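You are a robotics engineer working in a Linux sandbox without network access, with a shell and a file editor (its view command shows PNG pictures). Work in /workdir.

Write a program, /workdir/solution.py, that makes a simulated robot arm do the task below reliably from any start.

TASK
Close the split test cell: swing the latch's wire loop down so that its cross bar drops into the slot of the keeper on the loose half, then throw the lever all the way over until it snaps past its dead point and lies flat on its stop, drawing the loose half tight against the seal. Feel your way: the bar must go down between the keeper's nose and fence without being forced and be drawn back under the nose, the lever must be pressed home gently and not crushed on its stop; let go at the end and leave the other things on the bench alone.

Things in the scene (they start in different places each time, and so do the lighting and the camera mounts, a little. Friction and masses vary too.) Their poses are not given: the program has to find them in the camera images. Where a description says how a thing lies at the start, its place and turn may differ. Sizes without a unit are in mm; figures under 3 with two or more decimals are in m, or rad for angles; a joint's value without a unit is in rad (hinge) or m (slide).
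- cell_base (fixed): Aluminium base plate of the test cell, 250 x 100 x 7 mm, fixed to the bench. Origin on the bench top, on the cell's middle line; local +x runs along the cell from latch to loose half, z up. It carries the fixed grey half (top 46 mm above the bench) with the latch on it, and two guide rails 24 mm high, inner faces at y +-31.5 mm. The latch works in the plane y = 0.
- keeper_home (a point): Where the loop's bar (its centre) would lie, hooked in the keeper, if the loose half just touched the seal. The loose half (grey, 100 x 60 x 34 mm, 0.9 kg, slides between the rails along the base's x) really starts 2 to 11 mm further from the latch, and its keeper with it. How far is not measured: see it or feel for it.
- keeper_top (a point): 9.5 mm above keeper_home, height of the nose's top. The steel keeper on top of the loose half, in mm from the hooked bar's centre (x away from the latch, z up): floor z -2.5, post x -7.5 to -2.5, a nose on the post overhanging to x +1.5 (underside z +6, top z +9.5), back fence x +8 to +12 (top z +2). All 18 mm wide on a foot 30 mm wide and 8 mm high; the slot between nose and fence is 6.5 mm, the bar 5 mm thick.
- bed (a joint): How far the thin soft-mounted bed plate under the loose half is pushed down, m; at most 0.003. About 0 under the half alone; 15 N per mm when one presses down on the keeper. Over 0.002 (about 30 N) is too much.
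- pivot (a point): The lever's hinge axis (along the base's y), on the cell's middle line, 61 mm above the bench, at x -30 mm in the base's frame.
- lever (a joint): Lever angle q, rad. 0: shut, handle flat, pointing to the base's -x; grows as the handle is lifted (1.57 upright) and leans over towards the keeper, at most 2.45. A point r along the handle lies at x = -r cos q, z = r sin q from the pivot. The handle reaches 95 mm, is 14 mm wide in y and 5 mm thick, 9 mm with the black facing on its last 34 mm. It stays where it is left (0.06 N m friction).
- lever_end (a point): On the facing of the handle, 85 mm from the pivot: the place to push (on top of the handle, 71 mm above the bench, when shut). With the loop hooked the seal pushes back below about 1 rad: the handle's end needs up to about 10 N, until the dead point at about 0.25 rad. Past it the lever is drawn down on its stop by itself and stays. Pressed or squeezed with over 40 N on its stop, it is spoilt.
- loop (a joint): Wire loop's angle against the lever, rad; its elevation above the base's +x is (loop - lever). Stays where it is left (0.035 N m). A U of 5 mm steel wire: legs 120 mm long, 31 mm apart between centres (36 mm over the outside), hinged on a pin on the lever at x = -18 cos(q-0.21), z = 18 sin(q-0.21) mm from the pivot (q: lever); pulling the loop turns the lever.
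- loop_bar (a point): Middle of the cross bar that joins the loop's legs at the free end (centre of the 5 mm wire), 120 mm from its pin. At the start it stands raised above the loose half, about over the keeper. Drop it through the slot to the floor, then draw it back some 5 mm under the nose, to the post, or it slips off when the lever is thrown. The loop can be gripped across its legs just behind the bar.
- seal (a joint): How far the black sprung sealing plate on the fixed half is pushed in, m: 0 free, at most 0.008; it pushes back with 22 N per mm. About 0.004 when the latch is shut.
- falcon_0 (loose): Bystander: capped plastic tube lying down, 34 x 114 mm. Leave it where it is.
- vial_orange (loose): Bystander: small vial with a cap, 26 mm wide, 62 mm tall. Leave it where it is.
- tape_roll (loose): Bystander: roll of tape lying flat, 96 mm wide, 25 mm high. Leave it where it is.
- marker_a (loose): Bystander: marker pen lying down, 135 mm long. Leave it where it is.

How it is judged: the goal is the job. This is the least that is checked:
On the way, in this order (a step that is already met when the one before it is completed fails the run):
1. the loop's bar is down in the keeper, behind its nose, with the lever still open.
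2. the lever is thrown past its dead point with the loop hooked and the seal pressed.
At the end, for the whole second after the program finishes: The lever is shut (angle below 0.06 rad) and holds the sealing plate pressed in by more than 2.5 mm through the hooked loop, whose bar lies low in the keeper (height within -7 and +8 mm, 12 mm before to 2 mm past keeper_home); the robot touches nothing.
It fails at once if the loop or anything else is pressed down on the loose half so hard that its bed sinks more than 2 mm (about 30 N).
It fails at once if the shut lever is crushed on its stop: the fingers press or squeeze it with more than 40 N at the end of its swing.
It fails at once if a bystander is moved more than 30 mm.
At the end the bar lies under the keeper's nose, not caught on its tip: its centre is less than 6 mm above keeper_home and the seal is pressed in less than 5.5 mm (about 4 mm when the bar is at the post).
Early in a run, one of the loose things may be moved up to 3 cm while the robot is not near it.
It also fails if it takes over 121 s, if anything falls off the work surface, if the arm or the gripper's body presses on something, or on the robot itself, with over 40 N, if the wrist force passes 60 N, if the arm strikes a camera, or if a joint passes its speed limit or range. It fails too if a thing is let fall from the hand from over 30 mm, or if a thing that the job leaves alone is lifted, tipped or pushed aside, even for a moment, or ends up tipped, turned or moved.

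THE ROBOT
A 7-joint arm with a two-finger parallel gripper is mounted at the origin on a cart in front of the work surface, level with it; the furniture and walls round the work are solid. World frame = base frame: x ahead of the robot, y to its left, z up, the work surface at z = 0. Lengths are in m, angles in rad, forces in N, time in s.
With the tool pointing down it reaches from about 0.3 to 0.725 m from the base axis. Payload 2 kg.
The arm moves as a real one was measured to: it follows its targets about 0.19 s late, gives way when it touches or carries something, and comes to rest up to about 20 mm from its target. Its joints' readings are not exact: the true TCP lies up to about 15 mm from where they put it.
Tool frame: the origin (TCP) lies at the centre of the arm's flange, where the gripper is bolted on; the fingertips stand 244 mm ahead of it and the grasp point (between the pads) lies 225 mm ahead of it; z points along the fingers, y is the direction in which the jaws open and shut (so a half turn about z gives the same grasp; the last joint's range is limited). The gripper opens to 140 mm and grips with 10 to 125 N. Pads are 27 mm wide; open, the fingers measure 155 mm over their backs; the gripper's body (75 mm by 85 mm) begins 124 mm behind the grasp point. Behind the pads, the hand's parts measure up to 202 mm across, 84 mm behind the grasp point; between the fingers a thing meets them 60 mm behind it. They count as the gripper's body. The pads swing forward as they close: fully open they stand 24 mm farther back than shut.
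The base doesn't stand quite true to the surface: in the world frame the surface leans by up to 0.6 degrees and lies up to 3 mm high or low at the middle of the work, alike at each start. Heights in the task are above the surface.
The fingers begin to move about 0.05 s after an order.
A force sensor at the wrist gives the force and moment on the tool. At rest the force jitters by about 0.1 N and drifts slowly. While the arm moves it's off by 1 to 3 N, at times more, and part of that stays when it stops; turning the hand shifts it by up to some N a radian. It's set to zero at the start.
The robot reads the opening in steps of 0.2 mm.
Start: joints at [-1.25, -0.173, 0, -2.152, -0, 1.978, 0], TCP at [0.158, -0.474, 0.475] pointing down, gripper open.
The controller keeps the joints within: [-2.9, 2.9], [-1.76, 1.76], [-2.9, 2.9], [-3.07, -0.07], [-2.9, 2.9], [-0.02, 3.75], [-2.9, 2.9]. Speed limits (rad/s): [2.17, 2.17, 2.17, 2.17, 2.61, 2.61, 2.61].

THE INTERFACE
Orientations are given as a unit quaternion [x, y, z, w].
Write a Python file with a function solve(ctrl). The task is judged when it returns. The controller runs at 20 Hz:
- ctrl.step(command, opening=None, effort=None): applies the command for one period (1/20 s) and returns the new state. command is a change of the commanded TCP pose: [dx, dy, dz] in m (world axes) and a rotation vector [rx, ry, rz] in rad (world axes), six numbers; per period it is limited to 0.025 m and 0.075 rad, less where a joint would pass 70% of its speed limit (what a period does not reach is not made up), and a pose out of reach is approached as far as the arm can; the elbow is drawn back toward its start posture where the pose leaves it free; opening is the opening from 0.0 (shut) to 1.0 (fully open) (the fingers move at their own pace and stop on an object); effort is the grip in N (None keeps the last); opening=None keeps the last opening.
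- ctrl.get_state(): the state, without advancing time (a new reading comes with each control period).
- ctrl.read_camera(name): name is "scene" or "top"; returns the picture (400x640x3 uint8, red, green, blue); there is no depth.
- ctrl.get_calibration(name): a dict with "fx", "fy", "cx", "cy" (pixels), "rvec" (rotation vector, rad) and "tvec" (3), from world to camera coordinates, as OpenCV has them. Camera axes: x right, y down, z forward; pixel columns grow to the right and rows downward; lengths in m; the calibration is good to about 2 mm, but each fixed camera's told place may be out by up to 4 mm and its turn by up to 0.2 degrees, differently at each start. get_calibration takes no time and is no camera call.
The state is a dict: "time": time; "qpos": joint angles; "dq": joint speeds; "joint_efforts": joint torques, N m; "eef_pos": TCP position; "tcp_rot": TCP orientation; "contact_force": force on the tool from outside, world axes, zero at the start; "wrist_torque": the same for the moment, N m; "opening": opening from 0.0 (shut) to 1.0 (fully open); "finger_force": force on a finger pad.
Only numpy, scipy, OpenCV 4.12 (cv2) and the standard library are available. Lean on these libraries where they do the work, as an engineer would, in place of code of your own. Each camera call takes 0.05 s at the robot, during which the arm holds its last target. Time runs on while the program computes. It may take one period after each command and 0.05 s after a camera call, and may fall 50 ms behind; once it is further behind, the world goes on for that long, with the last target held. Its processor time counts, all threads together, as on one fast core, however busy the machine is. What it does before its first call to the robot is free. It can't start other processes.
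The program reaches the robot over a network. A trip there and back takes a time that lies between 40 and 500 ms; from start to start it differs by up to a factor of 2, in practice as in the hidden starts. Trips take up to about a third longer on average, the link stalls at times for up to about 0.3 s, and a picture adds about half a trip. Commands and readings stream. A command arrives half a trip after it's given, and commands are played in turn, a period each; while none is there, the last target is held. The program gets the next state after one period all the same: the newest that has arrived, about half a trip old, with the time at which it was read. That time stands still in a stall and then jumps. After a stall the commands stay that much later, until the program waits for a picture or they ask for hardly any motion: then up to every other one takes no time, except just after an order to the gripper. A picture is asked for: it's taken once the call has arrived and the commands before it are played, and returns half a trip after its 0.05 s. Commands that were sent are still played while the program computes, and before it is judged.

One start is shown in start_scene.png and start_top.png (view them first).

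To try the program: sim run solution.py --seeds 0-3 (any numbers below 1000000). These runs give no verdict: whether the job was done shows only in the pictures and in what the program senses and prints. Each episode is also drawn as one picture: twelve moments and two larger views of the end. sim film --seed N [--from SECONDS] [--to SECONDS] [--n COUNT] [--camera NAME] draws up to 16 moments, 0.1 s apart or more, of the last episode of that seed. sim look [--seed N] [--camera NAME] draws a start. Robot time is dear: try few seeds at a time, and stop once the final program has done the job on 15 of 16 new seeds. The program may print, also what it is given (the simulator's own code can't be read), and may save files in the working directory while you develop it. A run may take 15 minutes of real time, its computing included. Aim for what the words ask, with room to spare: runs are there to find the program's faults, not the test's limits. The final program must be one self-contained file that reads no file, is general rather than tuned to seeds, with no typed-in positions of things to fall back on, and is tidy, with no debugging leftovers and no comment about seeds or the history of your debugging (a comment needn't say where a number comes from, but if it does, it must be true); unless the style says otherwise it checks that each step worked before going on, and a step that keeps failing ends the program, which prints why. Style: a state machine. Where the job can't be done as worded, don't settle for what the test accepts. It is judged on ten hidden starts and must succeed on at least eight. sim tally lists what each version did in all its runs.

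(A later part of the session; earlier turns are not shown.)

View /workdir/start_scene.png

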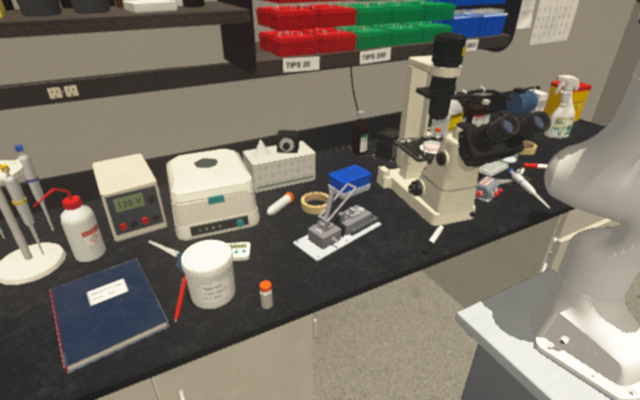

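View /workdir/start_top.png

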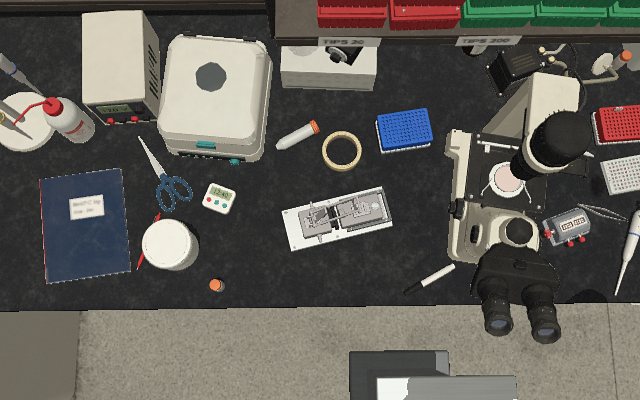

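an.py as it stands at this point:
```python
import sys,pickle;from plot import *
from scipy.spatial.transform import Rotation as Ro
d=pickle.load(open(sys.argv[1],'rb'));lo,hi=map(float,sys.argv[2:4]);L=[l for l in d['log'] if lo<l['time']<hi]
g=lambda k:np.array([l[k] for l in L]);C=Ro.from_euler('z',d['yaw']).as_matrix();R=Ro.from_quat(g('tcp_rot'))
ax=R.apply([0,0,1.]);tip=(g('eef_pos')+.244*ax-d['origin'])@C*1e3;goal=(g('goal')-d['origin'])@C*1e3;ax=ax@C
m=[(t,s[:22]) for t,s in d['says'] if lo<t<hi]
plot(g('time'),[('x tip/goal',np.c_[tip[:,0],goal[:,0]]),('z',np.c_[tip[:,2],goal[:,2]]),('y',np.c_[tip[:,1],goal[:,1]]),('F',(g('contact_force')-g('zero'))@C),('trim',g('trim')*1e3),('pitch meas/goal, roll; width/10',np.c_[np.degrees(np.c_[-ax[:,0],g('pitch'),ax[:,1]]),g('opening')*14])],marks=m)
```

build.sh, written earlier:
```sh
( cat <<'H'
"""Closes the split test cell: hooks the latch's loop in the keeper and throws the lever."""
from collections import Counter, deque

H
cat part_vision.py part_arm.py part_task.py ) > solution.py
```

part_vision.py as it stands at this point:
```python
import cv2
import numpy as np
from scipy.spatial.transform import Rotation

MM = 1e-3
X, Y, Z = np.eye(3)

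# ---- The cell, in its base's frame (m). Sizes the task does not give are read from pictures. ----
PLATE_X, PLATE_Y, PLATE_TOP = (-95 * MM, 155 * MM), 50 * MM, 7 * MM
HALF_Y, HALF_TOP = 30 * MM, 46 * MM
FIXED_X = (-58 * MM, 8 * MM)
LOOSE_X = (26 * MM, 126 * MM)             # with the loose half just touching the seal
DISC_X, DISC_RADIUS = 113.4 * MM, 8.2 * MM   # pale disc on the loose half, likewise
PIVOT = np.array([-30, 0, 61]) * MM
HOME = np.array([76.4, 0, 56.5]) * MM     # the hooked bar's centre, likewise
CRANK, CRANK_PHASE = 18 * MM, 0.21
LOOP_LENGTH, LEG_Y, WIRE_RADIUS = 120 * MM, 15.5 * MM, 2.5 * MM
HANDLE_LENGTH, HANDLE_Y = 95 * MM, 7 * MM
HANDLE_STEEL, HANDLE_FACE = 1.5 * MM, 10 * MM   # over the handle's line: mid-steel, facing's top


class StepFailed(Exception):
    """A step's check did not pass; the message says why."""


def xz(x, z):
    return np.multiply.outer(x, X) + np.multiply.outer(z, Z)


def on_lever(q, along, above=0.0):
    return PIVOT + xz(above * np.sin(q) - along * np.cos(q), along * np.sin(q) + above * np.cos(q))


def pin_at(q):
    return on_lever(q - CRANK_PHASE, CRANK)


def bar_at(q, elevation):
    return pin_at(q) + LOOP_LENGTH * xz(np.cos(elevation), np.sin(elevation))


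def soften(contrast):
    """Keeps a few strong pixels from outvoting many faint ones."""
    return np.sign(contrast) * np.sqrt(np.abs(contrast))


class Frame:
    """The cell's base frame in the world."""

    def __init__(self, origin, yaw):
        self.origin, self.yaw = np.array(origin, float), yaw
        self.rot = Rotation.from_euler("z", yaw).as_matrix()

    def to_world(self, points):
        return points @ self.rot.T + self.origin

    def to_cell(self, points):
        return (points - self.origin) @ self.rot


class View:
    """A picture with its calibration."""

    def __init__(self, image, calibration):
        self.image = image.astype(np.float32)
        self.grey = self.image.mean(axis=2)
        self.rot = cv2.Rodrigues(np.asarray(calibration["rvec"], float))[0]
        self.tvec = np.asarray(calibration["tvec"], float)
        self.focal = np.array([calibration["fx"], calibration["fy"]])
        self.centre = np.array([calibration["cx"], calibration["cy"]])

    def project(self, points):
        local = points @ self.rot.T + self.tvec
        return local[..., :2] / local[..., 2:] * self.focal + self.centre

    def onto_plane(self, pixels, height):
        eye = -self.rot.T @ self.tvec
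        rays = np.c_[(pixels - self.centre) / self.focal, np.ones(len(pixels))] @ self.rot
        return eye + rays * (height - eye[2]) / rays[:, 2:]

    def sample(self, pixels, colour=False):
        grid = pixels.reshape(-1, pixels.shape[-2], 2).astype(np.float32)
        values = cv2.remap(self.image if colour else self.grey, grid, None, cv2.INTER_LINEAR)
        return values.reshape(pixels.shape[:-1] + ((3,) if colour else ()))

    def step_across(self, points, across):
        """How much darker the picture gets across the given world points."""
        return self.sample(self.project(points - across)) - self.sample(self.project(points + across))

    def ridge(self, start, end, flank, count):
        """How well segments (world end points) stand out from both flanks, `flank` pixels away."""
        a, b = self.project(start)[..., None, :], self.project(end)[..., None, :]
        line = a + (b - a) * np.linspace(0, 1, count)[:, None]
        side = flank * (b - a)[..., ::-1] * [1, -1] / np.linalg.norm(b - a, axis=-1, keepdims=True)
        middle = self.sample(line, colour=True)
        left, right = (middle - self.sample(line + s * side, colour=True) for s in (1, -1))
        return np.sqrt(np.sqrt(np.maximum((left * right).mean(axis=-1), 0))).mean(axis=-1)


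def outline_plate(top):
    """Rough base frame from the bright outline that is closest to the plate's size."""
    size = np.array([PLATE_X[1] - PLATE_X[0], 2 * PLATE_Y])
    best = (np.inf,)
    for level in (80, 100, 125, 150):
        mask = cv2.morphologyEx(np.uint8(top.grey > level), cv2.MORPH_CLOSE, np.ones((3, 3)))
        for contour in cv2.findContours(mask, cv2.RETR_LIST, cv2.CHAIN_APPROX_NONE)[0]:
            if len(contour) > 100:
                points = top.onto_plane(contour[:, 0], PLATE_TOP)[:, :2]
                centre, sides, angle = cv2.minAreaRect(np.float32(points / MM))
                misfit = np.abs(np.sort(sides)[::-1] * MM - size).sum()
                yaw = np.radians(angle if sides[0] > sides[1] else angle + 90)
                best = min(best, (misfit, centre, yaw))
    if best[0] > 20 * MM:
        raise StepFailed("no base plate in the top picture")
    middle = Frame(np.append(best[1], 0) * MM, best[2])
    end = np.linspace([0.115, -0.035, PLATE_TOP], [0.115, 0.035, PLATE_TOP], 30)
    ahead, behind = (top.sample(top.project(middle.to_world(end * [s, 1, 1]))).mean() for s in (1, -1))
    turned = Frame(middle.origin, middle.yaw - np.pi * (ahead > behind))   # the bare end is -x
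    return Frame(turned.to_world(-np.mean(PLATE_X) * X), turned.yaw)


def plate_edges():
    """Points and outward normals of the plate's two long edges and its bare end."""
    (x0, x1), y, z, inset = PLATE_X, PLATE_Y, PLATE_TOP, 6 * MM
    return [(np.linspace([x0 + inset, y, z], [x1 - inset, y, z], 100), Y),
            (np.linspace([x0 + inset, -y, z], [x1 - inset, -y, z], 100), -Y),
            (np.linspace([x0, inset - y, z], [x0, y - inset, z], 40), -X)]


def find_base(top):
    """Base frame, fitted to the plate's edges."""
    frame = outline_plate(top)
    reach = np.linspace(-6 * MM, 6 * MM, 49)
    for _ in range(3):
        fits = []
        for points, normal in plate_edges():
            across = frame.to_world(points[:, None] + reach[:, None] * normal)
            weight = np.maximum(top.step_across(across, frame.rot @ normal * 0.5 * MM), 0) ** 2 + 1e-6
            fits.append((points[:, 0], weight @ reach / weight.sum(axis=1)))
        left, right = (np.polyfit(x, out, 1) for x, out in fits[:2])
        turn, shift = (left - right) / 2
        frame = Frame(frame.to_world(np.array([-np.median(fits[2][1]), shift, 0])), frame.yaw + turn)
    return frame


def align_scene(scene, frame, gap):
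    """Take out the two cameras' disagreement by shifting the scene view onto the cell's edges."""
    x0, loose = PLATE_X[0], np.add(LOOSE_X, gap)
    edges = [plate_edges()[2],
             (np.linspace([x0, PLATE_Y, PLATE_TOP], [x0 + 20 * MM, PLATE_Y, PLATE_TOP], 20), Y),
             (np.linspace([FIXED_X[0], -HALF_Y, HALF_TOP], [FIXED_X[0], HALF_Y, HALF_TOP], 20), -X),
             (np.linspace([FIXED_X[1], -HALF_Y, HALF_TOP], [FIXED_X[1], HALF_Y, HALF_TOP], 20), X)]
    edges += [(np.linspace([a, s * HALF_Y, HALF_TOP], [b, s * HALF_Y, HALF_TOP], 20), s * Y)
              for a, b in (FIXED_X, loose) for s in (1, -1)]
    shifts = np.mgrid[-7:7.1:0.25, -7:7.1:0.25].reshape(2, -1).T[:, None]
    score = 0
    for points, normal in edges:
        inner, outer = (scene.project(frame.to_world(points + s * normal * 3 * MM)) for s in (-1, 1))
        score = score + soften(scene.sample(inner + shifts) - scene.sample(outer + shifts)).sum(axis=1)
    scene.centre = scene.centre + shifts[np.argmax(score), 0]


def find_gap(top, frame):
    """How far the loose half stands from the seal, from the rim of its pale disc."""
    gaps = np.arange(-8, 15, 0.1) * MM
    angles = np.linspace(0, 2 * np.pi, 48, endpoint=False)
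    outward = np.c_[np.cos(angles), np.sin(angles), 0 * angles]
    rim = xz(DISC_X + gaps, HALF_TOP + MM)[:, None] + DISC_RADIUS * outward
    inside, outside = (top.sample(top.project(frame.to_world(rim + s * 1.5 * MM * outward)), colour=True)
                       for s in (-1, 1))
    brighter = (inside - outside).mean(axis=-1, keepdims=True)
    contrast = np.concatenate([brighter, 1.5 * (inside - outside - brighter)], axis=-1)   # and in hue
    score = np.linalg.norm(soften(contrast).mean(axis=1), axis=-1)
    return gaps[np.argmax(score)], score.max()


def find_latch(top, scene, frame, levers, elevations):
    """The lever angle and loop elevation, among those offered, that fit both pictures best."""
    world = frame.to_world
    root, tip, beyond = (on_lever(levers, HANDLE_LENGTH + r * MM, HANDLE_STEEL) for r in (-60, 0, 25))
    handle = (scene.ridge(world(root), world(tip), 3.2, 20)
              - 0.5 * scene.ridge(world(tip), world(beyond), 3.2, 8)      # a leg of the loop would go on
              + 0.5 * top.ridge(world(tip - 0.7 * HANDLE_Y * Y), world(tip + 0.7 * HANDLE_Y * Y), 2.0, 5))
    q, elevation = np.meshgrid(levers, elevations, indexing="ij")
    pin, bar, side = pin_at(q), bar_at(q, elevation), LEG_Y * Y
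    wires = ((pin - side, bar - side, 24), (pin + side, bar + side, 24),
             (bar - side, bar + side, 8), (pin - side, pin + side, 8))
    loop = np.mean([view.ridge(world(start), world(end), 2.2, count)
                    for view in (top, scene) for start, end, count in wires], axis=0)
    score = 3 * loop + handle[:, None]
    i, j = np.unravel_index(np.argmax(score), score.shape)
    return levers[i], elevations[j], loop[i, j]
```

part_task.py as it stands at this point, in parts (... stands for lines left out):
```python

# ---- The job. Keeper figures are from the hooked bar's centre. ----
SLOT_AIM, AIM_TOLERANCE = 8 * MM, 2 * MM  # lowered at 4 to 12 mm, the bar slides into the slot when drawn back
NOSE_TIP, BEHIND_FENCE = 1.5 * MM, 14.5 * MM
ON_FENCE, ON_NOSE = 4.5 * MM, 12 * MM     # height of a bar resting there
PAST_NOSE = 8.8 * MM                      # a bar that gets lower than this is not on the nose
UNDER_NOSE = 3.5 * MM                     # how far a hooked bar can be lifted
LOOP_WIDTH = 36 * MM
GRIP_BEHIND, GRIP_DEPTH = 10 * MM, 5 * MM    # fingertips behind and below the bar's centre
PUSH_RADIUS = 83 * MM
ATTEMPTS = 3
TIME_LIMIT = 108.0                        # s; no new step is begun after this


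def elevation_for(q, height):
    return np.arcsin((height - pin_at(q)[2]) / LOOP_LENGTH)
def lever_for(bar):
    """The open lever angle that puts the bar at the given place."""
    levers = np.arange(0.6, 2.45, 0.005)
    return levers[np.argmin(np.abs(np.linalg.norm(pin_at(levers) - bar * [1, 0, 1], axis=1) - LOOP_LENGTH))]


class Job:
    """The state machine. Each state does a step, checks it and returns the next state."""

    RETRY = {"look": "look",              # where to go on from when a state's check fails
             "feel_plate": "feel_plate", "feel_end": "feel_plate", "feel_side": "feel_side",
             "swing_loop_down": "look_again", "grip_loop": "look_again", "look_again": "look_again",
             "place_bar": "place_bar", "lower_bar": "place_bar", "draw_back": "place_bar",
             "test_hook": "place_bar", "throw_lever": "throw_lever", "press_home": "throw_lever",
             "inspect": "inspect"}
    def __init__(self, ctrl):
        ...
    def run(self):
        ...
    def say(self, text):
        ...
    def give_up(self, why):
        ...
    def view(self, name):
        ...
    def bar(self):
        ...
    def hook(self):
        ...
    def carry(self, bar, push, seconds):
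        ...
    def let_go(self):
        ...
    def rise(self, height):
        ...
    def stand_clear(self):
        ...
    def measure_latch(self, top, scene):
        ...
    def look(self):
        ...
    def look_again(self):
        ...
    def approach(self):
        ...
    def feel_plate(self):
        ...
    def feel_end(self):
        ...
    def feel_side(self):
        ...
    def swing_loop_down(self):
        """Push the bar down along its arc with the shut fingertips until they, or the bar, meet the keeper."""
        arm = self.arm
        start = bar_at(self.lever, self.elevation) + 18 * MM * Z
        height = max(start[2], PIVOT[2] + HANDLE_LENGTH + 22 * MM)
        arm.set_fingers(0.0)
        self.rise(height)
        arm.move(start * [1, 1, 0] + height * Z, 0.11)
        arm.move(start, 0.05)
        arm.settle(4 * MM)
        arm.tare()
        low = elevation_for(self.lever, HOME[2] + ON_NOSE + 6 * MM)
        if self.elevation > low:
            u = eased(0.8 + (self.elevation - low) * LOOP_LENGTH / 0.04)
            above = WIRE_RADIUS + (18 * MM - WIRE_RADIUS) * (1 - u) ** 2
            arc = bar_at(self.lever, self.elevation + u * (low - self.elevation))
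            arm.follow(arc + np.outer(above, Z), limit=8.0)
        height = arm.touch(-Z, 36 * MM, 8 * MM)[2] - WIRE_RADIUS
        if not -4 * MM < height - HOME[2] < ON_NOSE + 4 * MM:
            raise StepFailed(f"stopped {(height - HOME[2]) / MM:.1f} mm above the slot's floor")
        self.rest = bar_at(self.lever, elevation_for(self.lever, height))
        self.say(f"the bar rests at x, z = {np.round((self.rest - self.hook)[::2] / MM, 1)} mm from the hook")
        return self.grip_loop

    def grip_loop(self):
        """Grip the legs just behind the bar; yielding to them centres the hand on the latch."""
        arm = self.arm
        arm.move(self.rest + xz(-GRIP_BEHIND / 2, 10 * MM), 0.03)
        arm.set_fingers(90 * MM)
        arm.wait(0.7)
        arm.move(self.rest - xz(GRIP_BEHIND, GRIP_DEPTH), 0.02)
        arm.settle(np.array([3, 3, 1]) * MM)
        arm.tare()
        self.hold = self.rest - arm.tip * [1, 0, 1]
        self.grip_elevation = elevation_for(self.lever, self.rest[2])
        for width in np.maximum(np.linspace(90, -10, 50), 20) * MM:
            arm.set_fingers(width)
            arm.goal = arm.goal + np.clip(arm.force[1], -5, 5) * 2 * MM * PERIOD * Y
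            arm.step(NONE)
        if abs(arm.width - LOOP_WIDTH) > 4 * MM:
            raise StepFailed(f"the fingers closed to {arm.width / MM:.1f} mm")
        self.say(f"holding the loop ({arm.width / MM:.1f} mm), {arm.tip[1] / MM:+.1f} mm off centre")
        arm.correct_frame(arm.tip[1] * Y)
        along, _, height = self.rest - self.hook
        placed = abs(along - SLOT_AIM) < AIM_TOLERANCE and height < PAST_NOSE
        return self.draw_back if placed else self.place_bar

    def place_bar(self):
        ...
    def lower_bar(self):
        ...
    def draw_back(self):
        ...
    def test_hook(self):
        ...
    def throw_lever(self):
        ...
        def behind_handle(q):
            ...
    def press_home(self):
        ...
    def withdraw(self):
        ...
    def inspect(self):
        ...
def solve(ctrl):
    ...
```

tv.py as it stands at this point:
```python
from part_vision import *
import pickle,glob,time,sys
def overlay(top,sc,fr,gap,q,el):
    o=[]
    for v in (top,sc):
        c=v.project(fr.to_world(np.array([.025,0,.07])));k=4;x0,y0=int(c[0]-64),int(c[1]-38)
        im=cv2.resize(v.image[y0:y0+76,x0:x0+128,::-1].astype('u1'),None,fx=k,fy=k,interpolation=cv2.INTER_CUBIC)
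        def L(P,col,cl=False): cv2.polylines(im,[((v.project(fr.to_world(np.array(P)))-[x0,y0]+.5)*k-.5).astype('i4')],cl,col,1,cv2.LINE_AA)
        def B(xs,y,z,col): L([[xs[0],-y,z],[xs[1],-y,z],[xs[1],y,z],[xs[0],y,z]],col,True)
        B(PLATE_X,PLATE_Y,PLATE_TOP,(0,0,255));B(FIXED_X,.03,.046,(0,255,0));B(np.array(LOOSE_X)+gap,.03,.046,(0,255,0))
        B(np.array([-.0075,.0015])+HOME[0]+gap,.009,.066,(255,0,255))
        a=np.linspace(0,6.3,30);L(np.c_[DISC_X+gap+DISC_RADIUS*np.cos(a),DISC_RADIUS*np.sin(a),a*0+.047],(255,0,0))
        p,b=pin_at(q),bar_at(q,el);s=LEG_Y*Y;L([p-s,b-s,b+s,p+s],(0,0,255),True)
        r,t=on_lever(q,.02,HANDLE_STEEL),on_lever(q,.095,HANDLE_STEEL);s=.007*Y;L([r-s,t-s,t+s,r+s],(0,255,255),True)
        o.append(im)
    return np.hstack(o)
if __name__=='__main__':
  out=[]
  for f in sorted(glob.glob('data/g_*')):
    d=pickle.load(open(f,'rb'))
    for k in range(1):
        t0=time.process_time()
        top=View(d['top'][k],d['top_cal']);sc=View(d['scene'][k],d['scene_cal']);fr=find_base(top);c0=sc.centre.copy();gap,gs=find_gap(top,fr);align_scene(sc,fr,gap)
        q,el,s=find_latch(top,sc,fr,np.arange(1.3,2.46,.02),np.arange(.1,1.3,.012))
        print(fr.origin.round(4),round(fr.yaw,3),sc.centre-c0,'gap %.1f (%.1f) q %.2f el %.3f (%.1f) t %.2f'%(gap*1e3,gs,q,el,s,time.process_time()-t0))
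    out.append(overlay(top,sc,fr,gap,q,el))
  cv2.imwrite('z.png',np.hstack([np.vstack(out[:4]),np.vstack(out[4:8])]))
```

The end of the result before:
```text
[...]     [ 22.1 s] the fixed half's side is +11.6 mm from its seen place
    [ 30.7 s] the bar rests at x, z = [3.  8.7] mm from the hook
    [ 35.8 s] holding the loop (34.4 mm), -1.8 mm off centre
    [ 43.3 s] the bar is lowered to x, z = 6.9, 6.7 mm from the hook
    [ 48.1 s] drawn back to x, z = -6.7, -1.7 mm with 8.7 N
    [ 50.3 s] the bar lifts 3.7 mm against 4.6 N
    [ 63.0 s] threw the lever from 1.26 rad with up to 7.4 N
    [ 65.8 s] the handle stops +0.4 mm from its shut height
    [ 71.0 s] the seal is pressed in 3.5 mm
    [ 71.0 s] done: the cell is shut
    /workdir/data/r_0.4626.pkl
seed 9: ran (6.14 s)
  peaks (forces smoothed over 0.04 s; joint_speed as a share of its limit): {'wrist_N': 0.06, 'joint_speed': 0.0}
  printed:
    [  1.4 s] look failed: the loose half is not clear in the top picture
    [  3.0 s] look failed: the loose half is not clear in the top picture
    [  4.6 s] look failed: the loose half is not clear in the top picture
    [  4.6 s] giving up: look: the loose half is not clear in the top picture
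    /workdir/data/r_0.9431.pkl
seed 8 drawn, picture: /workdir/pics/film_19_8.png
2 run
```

```bash
cd /workdir; python3 an.py data/fm9_0.5091.pkl 31 58; cp z.png z2.png; python3 an.py data/fp8_0.5168.pkl 32 71; cp z.png z3.png; python3 -c "
import pickle,cv2,numpy as np
P=pickle.load(open('data/r_0.9431.pkl','rb'))['pics'];g=P[0][1].mean(2)
cv2.imwrite('z.png',cv2.resize(np.vstack([P[0][1][...,::-1],np.dstack([(g>l)*255 for l in (100,125,150)]).astype('u1')]),None,fx=2,fy=2))"
```

View /workdir/z.png

View /workdir/z2.png

View /workdir/z3.png

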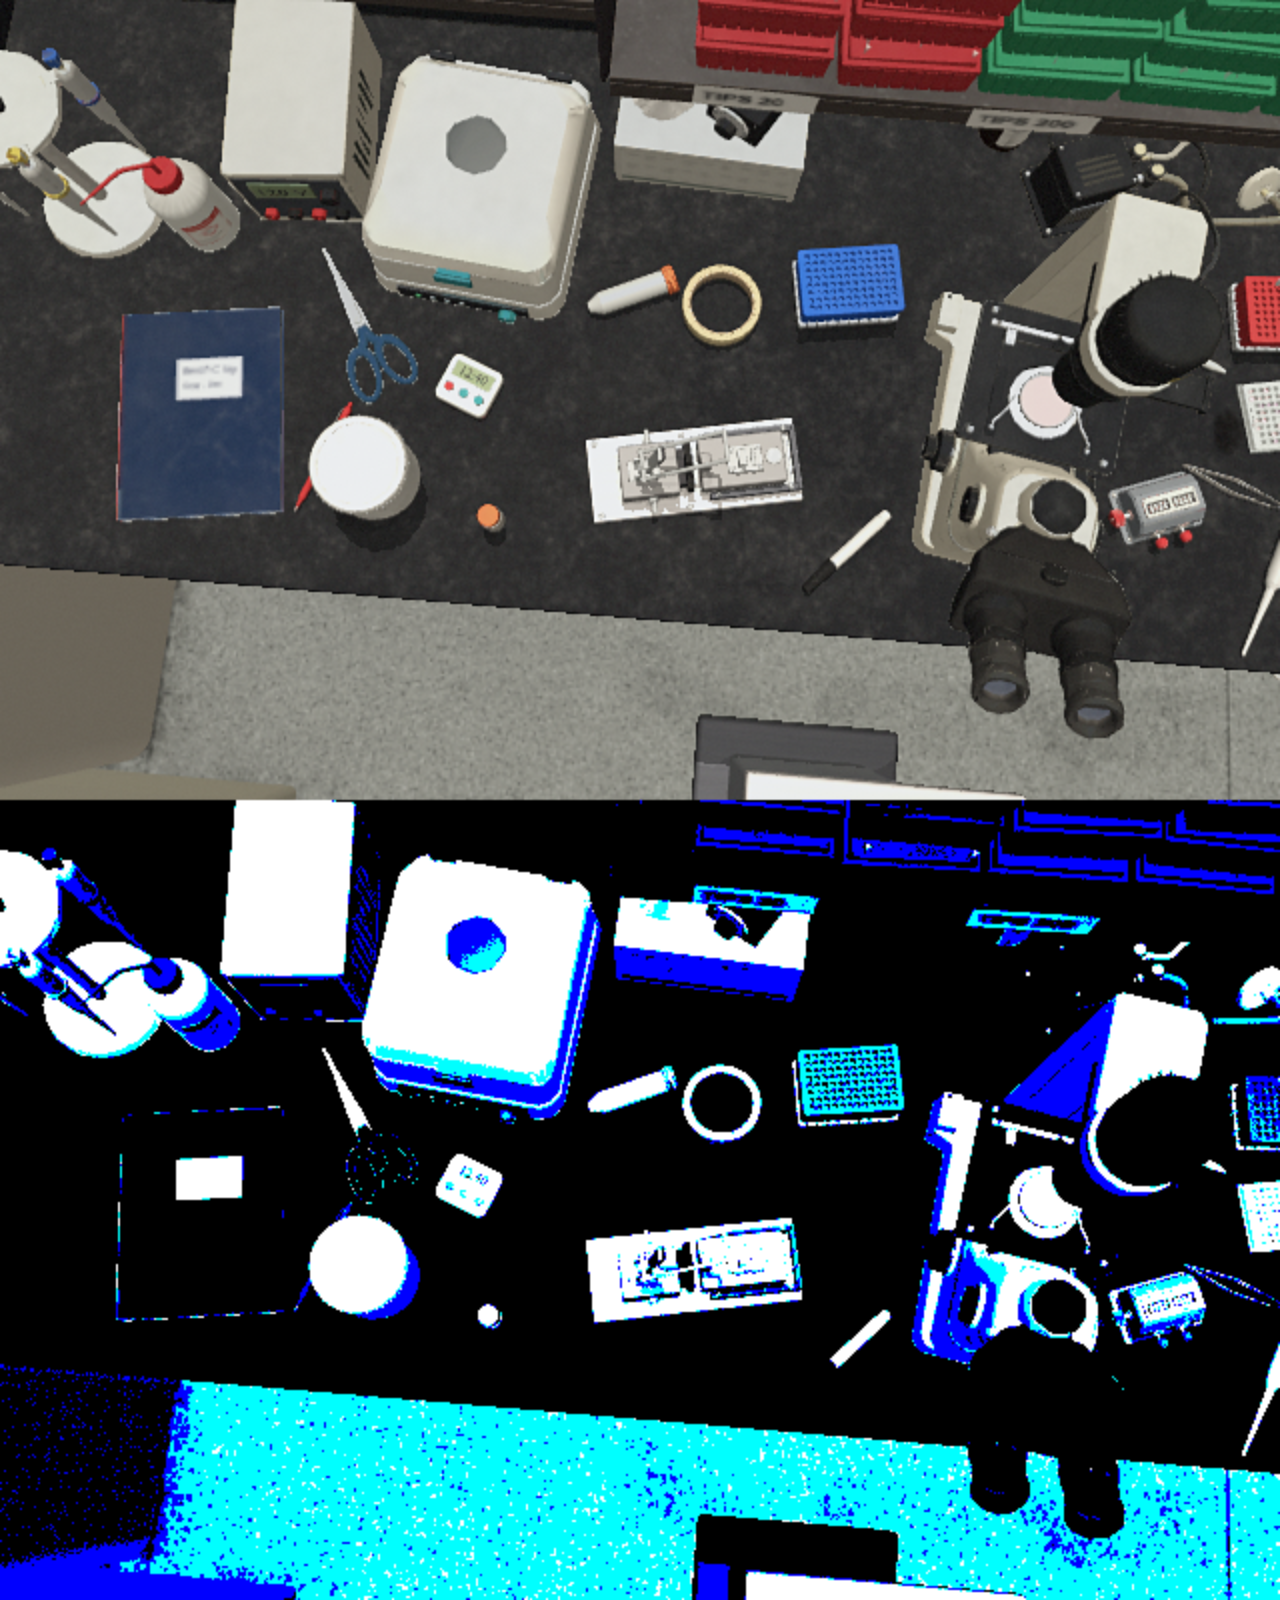

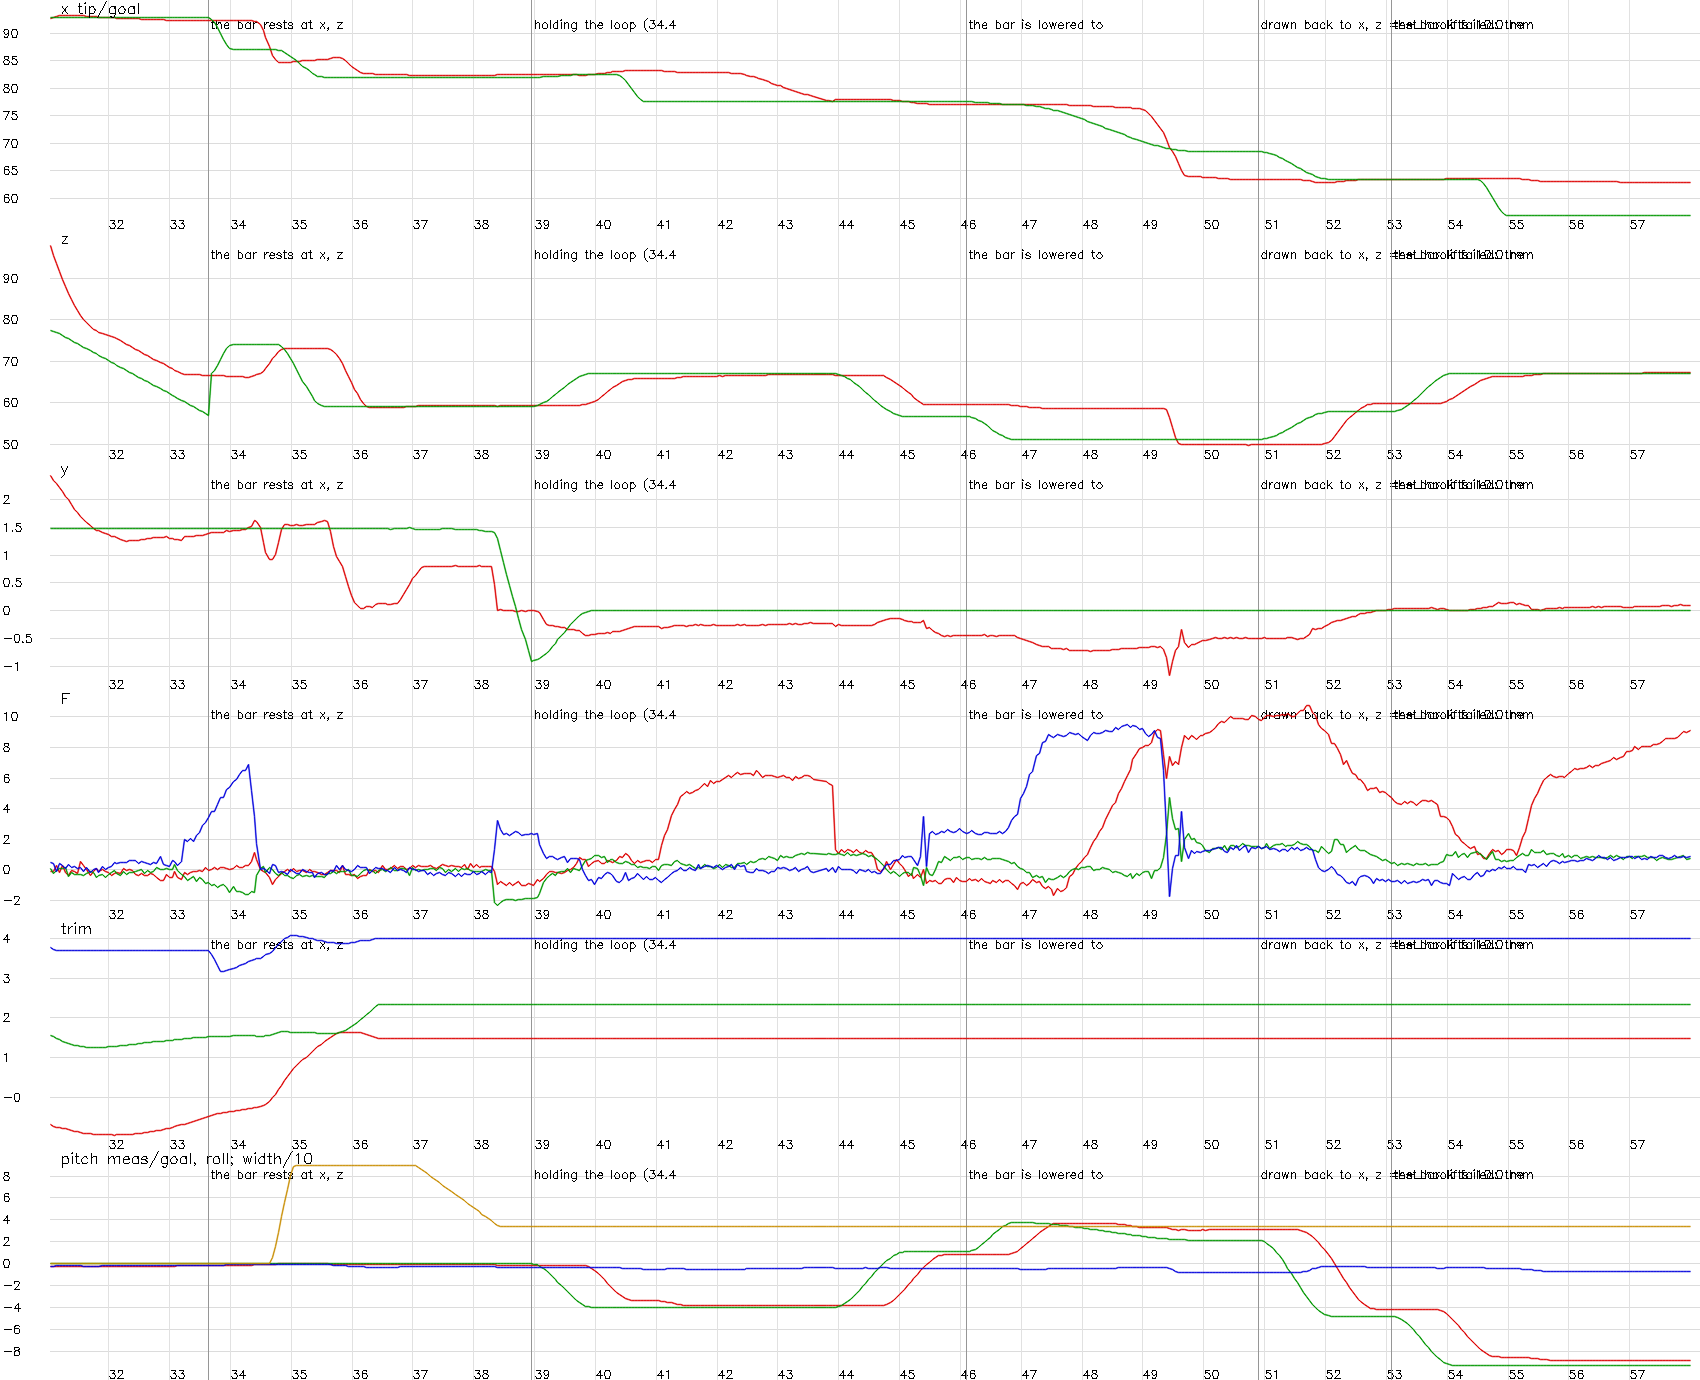

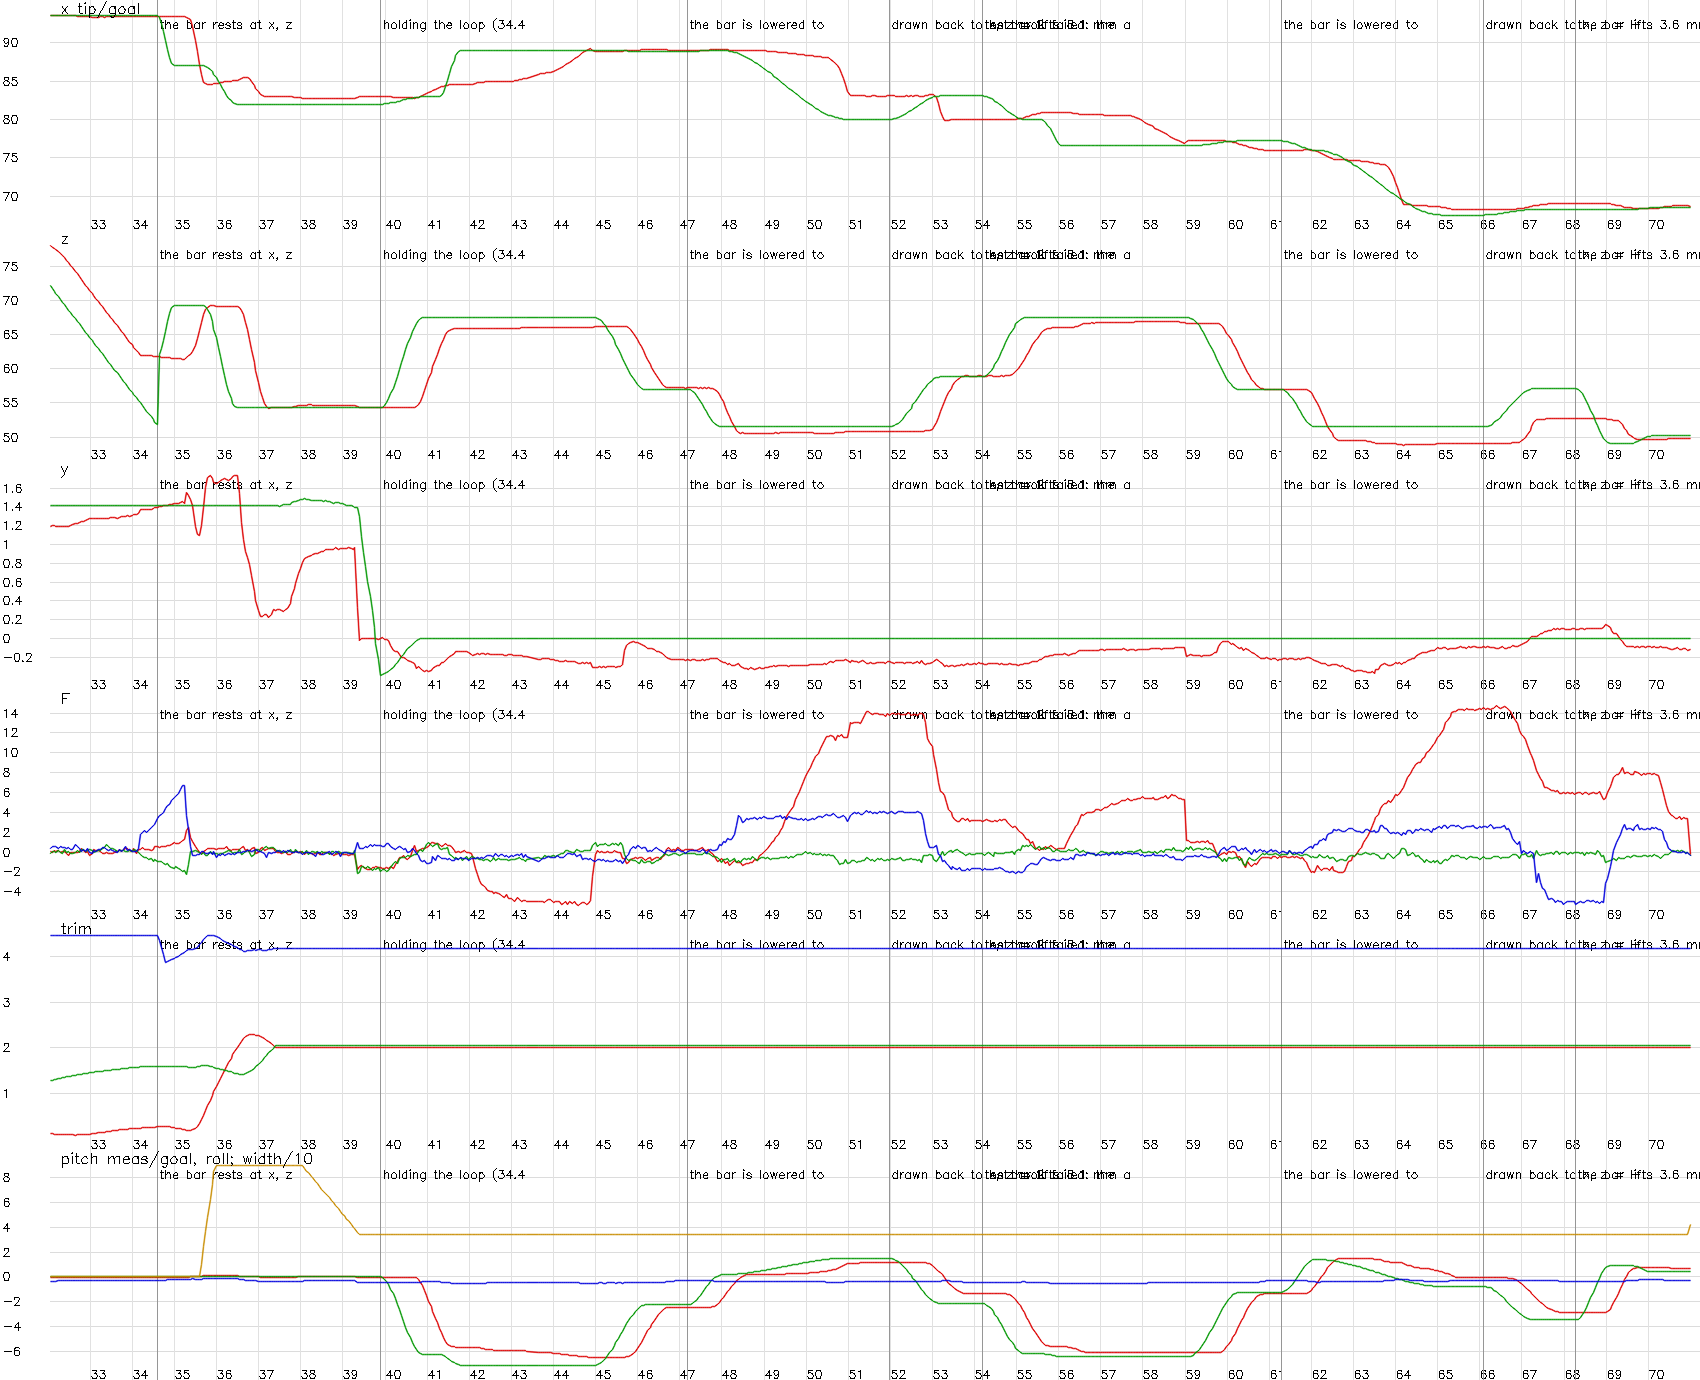

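```bash
cd /workdir; python3 - <<'E'
def rep(a,b):
    global s
    assert s.count(a)==1,a
    s=s.replace(a,b)
s=open('part_vision.py').read()
a=s.index("def outline_plate");b=s.index("def plate_edges")
s=s[:a]+'''def search_plate(top):
    """Rough base frame: match the plate's bright rim and bare end, dark around, within the arm's reach."""
    cell, size = 3 * MM, 105
    x, y = np.meshgrid(np.arange(0.1, 0.9, cell), np.arange(-0.8, 0.8, cell))
    bench = top.sample(top.project(np.dstack([x, y, np.full_like(x, PLATE_TOP)])))
    in_reach = (np.hypot(x, y) > REACH[0]) & (np.hypot(x, y) < REACH[1])
    u, v = np.meshgrid(*[(np.arange(size) - size // 2) * cell] * 2)
    outside = np.maximum(np.abs(u) - np.ptp(PLATE_X) / 2, np.abs(v) - PLATE_Y)
    bare = (np.abs(v) > PLATE_Y - 9 * MM) | (u + np.mean(PLATE_X) < PLATE_X[0] + 20 * MM)
    bright, dark = (outside < 0) & bare, (outside > 0) & (outside < 9 * MM)
    pattern = np.float32(bright / bright.sum() - dark / dark.sum())
    best = (0,)
    for degrees in range(-180, 180, 3):
        turn = cv2.getRotationMatrix2D((size // 2, size // 2), -degrees, 1)
        match = cv2.filter2D(bench, -1, cv2.warpAffine(pattern, turn, (size, size))) * in_reach
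        at = np.argmax(match)
        best = max(best, (match.flat[at], x.flat[at], y.flat[at], np.radians(degrees)))
    if best[0] < 50:
        raise StepFailed("no base plate in the top picture")
    middle = Frame([best[1], best[2], 0], best[3])
    return Frame(middle.to_world(-np.mean(PLATE_X) * X), middle.yaw)


'''+s[b:]
rep("outline_plate(top)","search_plate(top)")
a=s.index("    def onto_plane");b=s.index("    def sample")
s=s[:a]+s[b:]
rep("X, Y, Z = np.eye(3)\n","X, Y, Z = np.eye(3)\nREACH = (0.3, 0.725)                      # of the arm, tool down, from the base's axis\n")
open('part_vision.py','w').write(s)

s=open('part_task.py').read()
rep('''        height = arm.touch(-Z, 36 * MM, 8 * MM)[2] - WIRE_RADIUS
        if not -4 * MM < height - HOME[2] < ON_NOSE + 4 * MM:
            raise StepFailed(f"stopped {(height - HOME[2]) / MM:.1f} mm above the slot's floor")
        self.rest = bar_at(self.lever, elevation_for(self.lever, height))
        self.say(f"the bar rests at x, z = {np.round((self.rest - self.hook)[::2] / MM, 1)} mm from the hook")
        return self.grip_loop
''','''        arm.touch(-Z, 36 * MM, 8 * MM)
        height = arm.tip[2] - WIRE_RADIUS
        if not -6 * MM < height - HOME[2] < ON_NOSE + 5 * MM:
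            raise StepFailed(f"stopped {(height - HOME[2]) / MM:.1f} mm above the slot's floor")
        self.rest = bar_at(self.lever, elevation_for(self.lever, height))
        return self.feel_half

    def feel_half(self):
        """Straddle the loop and feel for the loose half's top: the bench is not quite level."""
        arm = self.arm
        arm.move(self.rest + 10 * MM * Z, 0.03)
        arm.set_fingers(STRADDLE)
        arm.wait(0.4)
        arm.move(self.rest + xz(-GRIP_BEHIND, 10 * MM), 0.03)
        arm.move(arm.goal * X + (HALF_TOP + 8 * MM) * Z, 0.025)
        error = arm.touch(-Z, 20 * MM, 8 * MM)[2] + STRADDLE_LIFT - HALF_TOP
        if abs(error) > 7 * MM:
            raise StepFailed(f"the fingers stopped {error / MM:+.1f} mm from the loose half's top")
        arm.correct_frame(error * Z)
        self.rest = self.rest - error * Z
        along, _, height = self.rest - self.hook
        self.say(f"the loose half's top is {error / MM:+.1f} mm off; "
                 f"the bar rests at x, z = {along / MM:.1f}, {height / MM:.1f} mm from the hook")
        return self.grip_loop
''')
rep('''        arm.touch(-Z, 36 * MM, 8 * MM)
        height = arm.tip[2] - WIRE_RADIUS
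''','''        height = arm.touch(-Z, 36 * MM, 8 * MM)[2] - WIRE_RADIUS
''')
rep('''        arm.move(self.rest + xz(-GRIP_BEHIND / 2, 10 * MM), 0.03)
        arm.set_fingers(90 * MM)
        arm.wait(0.7)
''','')
rep("np.maximum(np.linspace(90, -10, 50), 20) * MM","np.maximum(STRADDLE - 2 * MM * np.arange(30), LOOP_WIDTH / 2)")
rep("GRIP_BEHIND, GRIP_DEPTH","STRADDLE, STRADDLE_LIFT = 48 * MM, 1.5 * MM  # an opening, and how far back the fingertips then stand\nGRIP_BEHIND, GRIP_DEPTH") if False else None
rep("LOOP_WIDTH = 36 * MM\n","LOOP_WIDTH = 36 * MM\nSTRADDLE, STRADDLE_LIFT = 48 * MM, 1.5 * MM  # an opening, and how far back the fingertips then stand\n")
rep('''"swing_loop_down": "look_again", "grip_loop": "look_again", "look_again": "look_again",''','''"swing_loop_down": "look_again", "feel_half": "look_again",
             "grip_loop": "look_again", "look_again": "look_again",''')
open('part_task.py','w').write(s)
E
sh build.sh; cat > tv2.py <<'E'
import pickle,glob,time
import part_vision as V
from part_vision import *
from tv import overlay
import builtins
S=[]
for f in sorted(glob.glob('data/g_*')):
    d=pickle.load(open(f,'rb'));S.append((f,(d['top'][0],d['top_cal']),(d['scene'][0],d['scene_cal'])))
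for f in ['data/r_0.9431.pkl','data/r_0.4626.pkl']:
    P=pickle.load(open(f,'rb'))['pics'];S.append((f,P[0][1:],P[1][1:]))
out=[]
for f,a,b in S:
    sc_=[];V.max=lambda p,q:(sc_.append(q),builtins.max(p,q))[1]
    t0=time.process_time();top=View(*a);sc=View(*b);r=search_plate(top);t1=time.process_time();fr=find_base(top);gap,gs=find_gap(top,fr);align_scene(sc,fr,gap)
    q,el,s=find_latch(top,sc,fr,np.arange(1.,2.46,.02),np.arange(-.2,1.25,.015))
    A=np.array(sc_);best=A[A[:,0].argmax()];oth=A[np.cos(A[:,3]-best[3])<.9,0].max();far=A[np.hypot(*(A[:,1:3]-best[1:3]).T)>.06,0]
    print(fr.origin.round(4),round(fr.yaw,3),(fr.to_cell(r.origin)*1e3).round(1),round(r.yaw-fr.yaw,3),'score %.0f other %.0f far %.0f'%(best[0],oth,far.max() if len(far) else 0),'gap %.1f (%.1f) q %.2f el %.3f (%.1f) t %.2f'%(gap*1e3,gs,q,el,s,t1-t0))
E
python3 tv2.py
```

```text
[0.5072 0.1873 0.    ] -1.259 [ 1.9 -0.   0. ] 0.002 score 141 other 123 far 60 gap 4.8 (8.1) q 1.90 el 0.445 (4.7) t 2.01
[0.5552 0.2346 0.    ] -1.913 [ 1.7 -1.5  0. ] 0.028 score 138 other 117 far 75 gap 9.8 (7.4) q 1.90 el 0.715 (5.8) t 1.59
[0.5618 0.2203 0.    ] -1.514 [0.4 1.6 0. ] -0.005 score 147 other 128 far 64 gap 2.5 (3.8) q 1.94 el 0.445 (4.6) t 1.98
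[0.4897 0.3049 0.    ] -1.859 [-0.8 -1.2  0. ] 0.026 score 136 other 113 far 62 gap 9.1 (8.0) q 1.82 el 0.715 (6.6) t 2.03
[0.4494 0.2612 0.    ] -1.869 [0.1 1.9 0. ] -0.016 score 148 other 137 far 66 gap 7.3 (6.5) q 2.00 el 0.520 (6.2) t 1.99
[0.5441 0.2055 0.    ] -1.724 [ 1.1 -1.2  0. ] -0.004 score 146 other 131 far 72 gap 2.7 (7.7) q 1.80 el 0.895 (5.4) t 1.84
[0.5168 0.1977 0.    ] -1.763 [-0.7  0.3  0. ] -0.017 score 153 other 135 far 68 gap 5.6 (5.7) q 1.98 el 0.505 (5.2) t 2.04
[0.5091 0.275  0.    ] -1.658 [1.  2.1 0. ] -0.017 score 126 other 113 far 62 gap 11.5 (6.0) q 1.94 el 0.445 (5.5) t 1.96
[0.4908 0.2775 0.    ] -1.379 [ 0.9 -1.3  0. ] 0.018 score 149 other 132 far 63 gap 8.8 (6.9) q 2.16 el 0.820 (4.3) t 2.01
[0.4626 0.3058 0.    ] -1.371 [-0.5  0.2  0. ] 0.01 score 159 other 140 far 73 gap 10.5 (6.0) q 1.82 el 0.730 (5.6) t 1.65
```

```bash
cd /workdir; cat > t9.py <<'E'
import pickle
from part_vision import *
from tv import overlay
P=pickle.load(open('data/r_0.9431.pkl','rb'))['pics'];top=View(*P[0][1:]);sc=View(*P[1][1:]);fr=find_base(top);gap,_=find_gap(top,fr);align_scene(sc,fr,gap)
q,el,s=find_latch(top,sc,fr,np.arange(1.,2.46,.02),np.arange(-.2,1.25,.015))
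cv2.imwrite('z.png',cv2.resize(np.vstack([overlay(top,sc,fr,gap,q,el),overlay(top,sc,Frame([9,9,0],0) if 0 else fr,gap,.01,-.1)]),None,fx=1.8,fy=1.8))
for q in np.arange(1.6,2.3,.04): print(round(q,2),np.round(find_latch(top,sc,fr,np.array([q]),np.arange(-.2,1.25,.015))[1:],2))
E
python3 t9.py
```

View /workdir/z.png

```text
1.6 [0.7  4.17]
1.64 [0.7  3.88]
1.68 [0.7  3.83]
1.72 [0.75 4.11]
1.76 [0.73 4.74]
1.8 [0.73 5.02]
1.84 [0.75 5.07]
1.88 [0.76 4.92]
1.92 [0.78 4.85]
1.96 [0.78 4.81]
2.0 [0.79 4.71]
2.04 [0.79 4.5 ]
2.08 [0.81 4.4 ]
2.12 [0.81 4.4 ]
2.16 [0.82 4.34]
2.2 [0.82 4.13]
2.24 [0.84 3.73]
2.28 [0.84 3.54]
```

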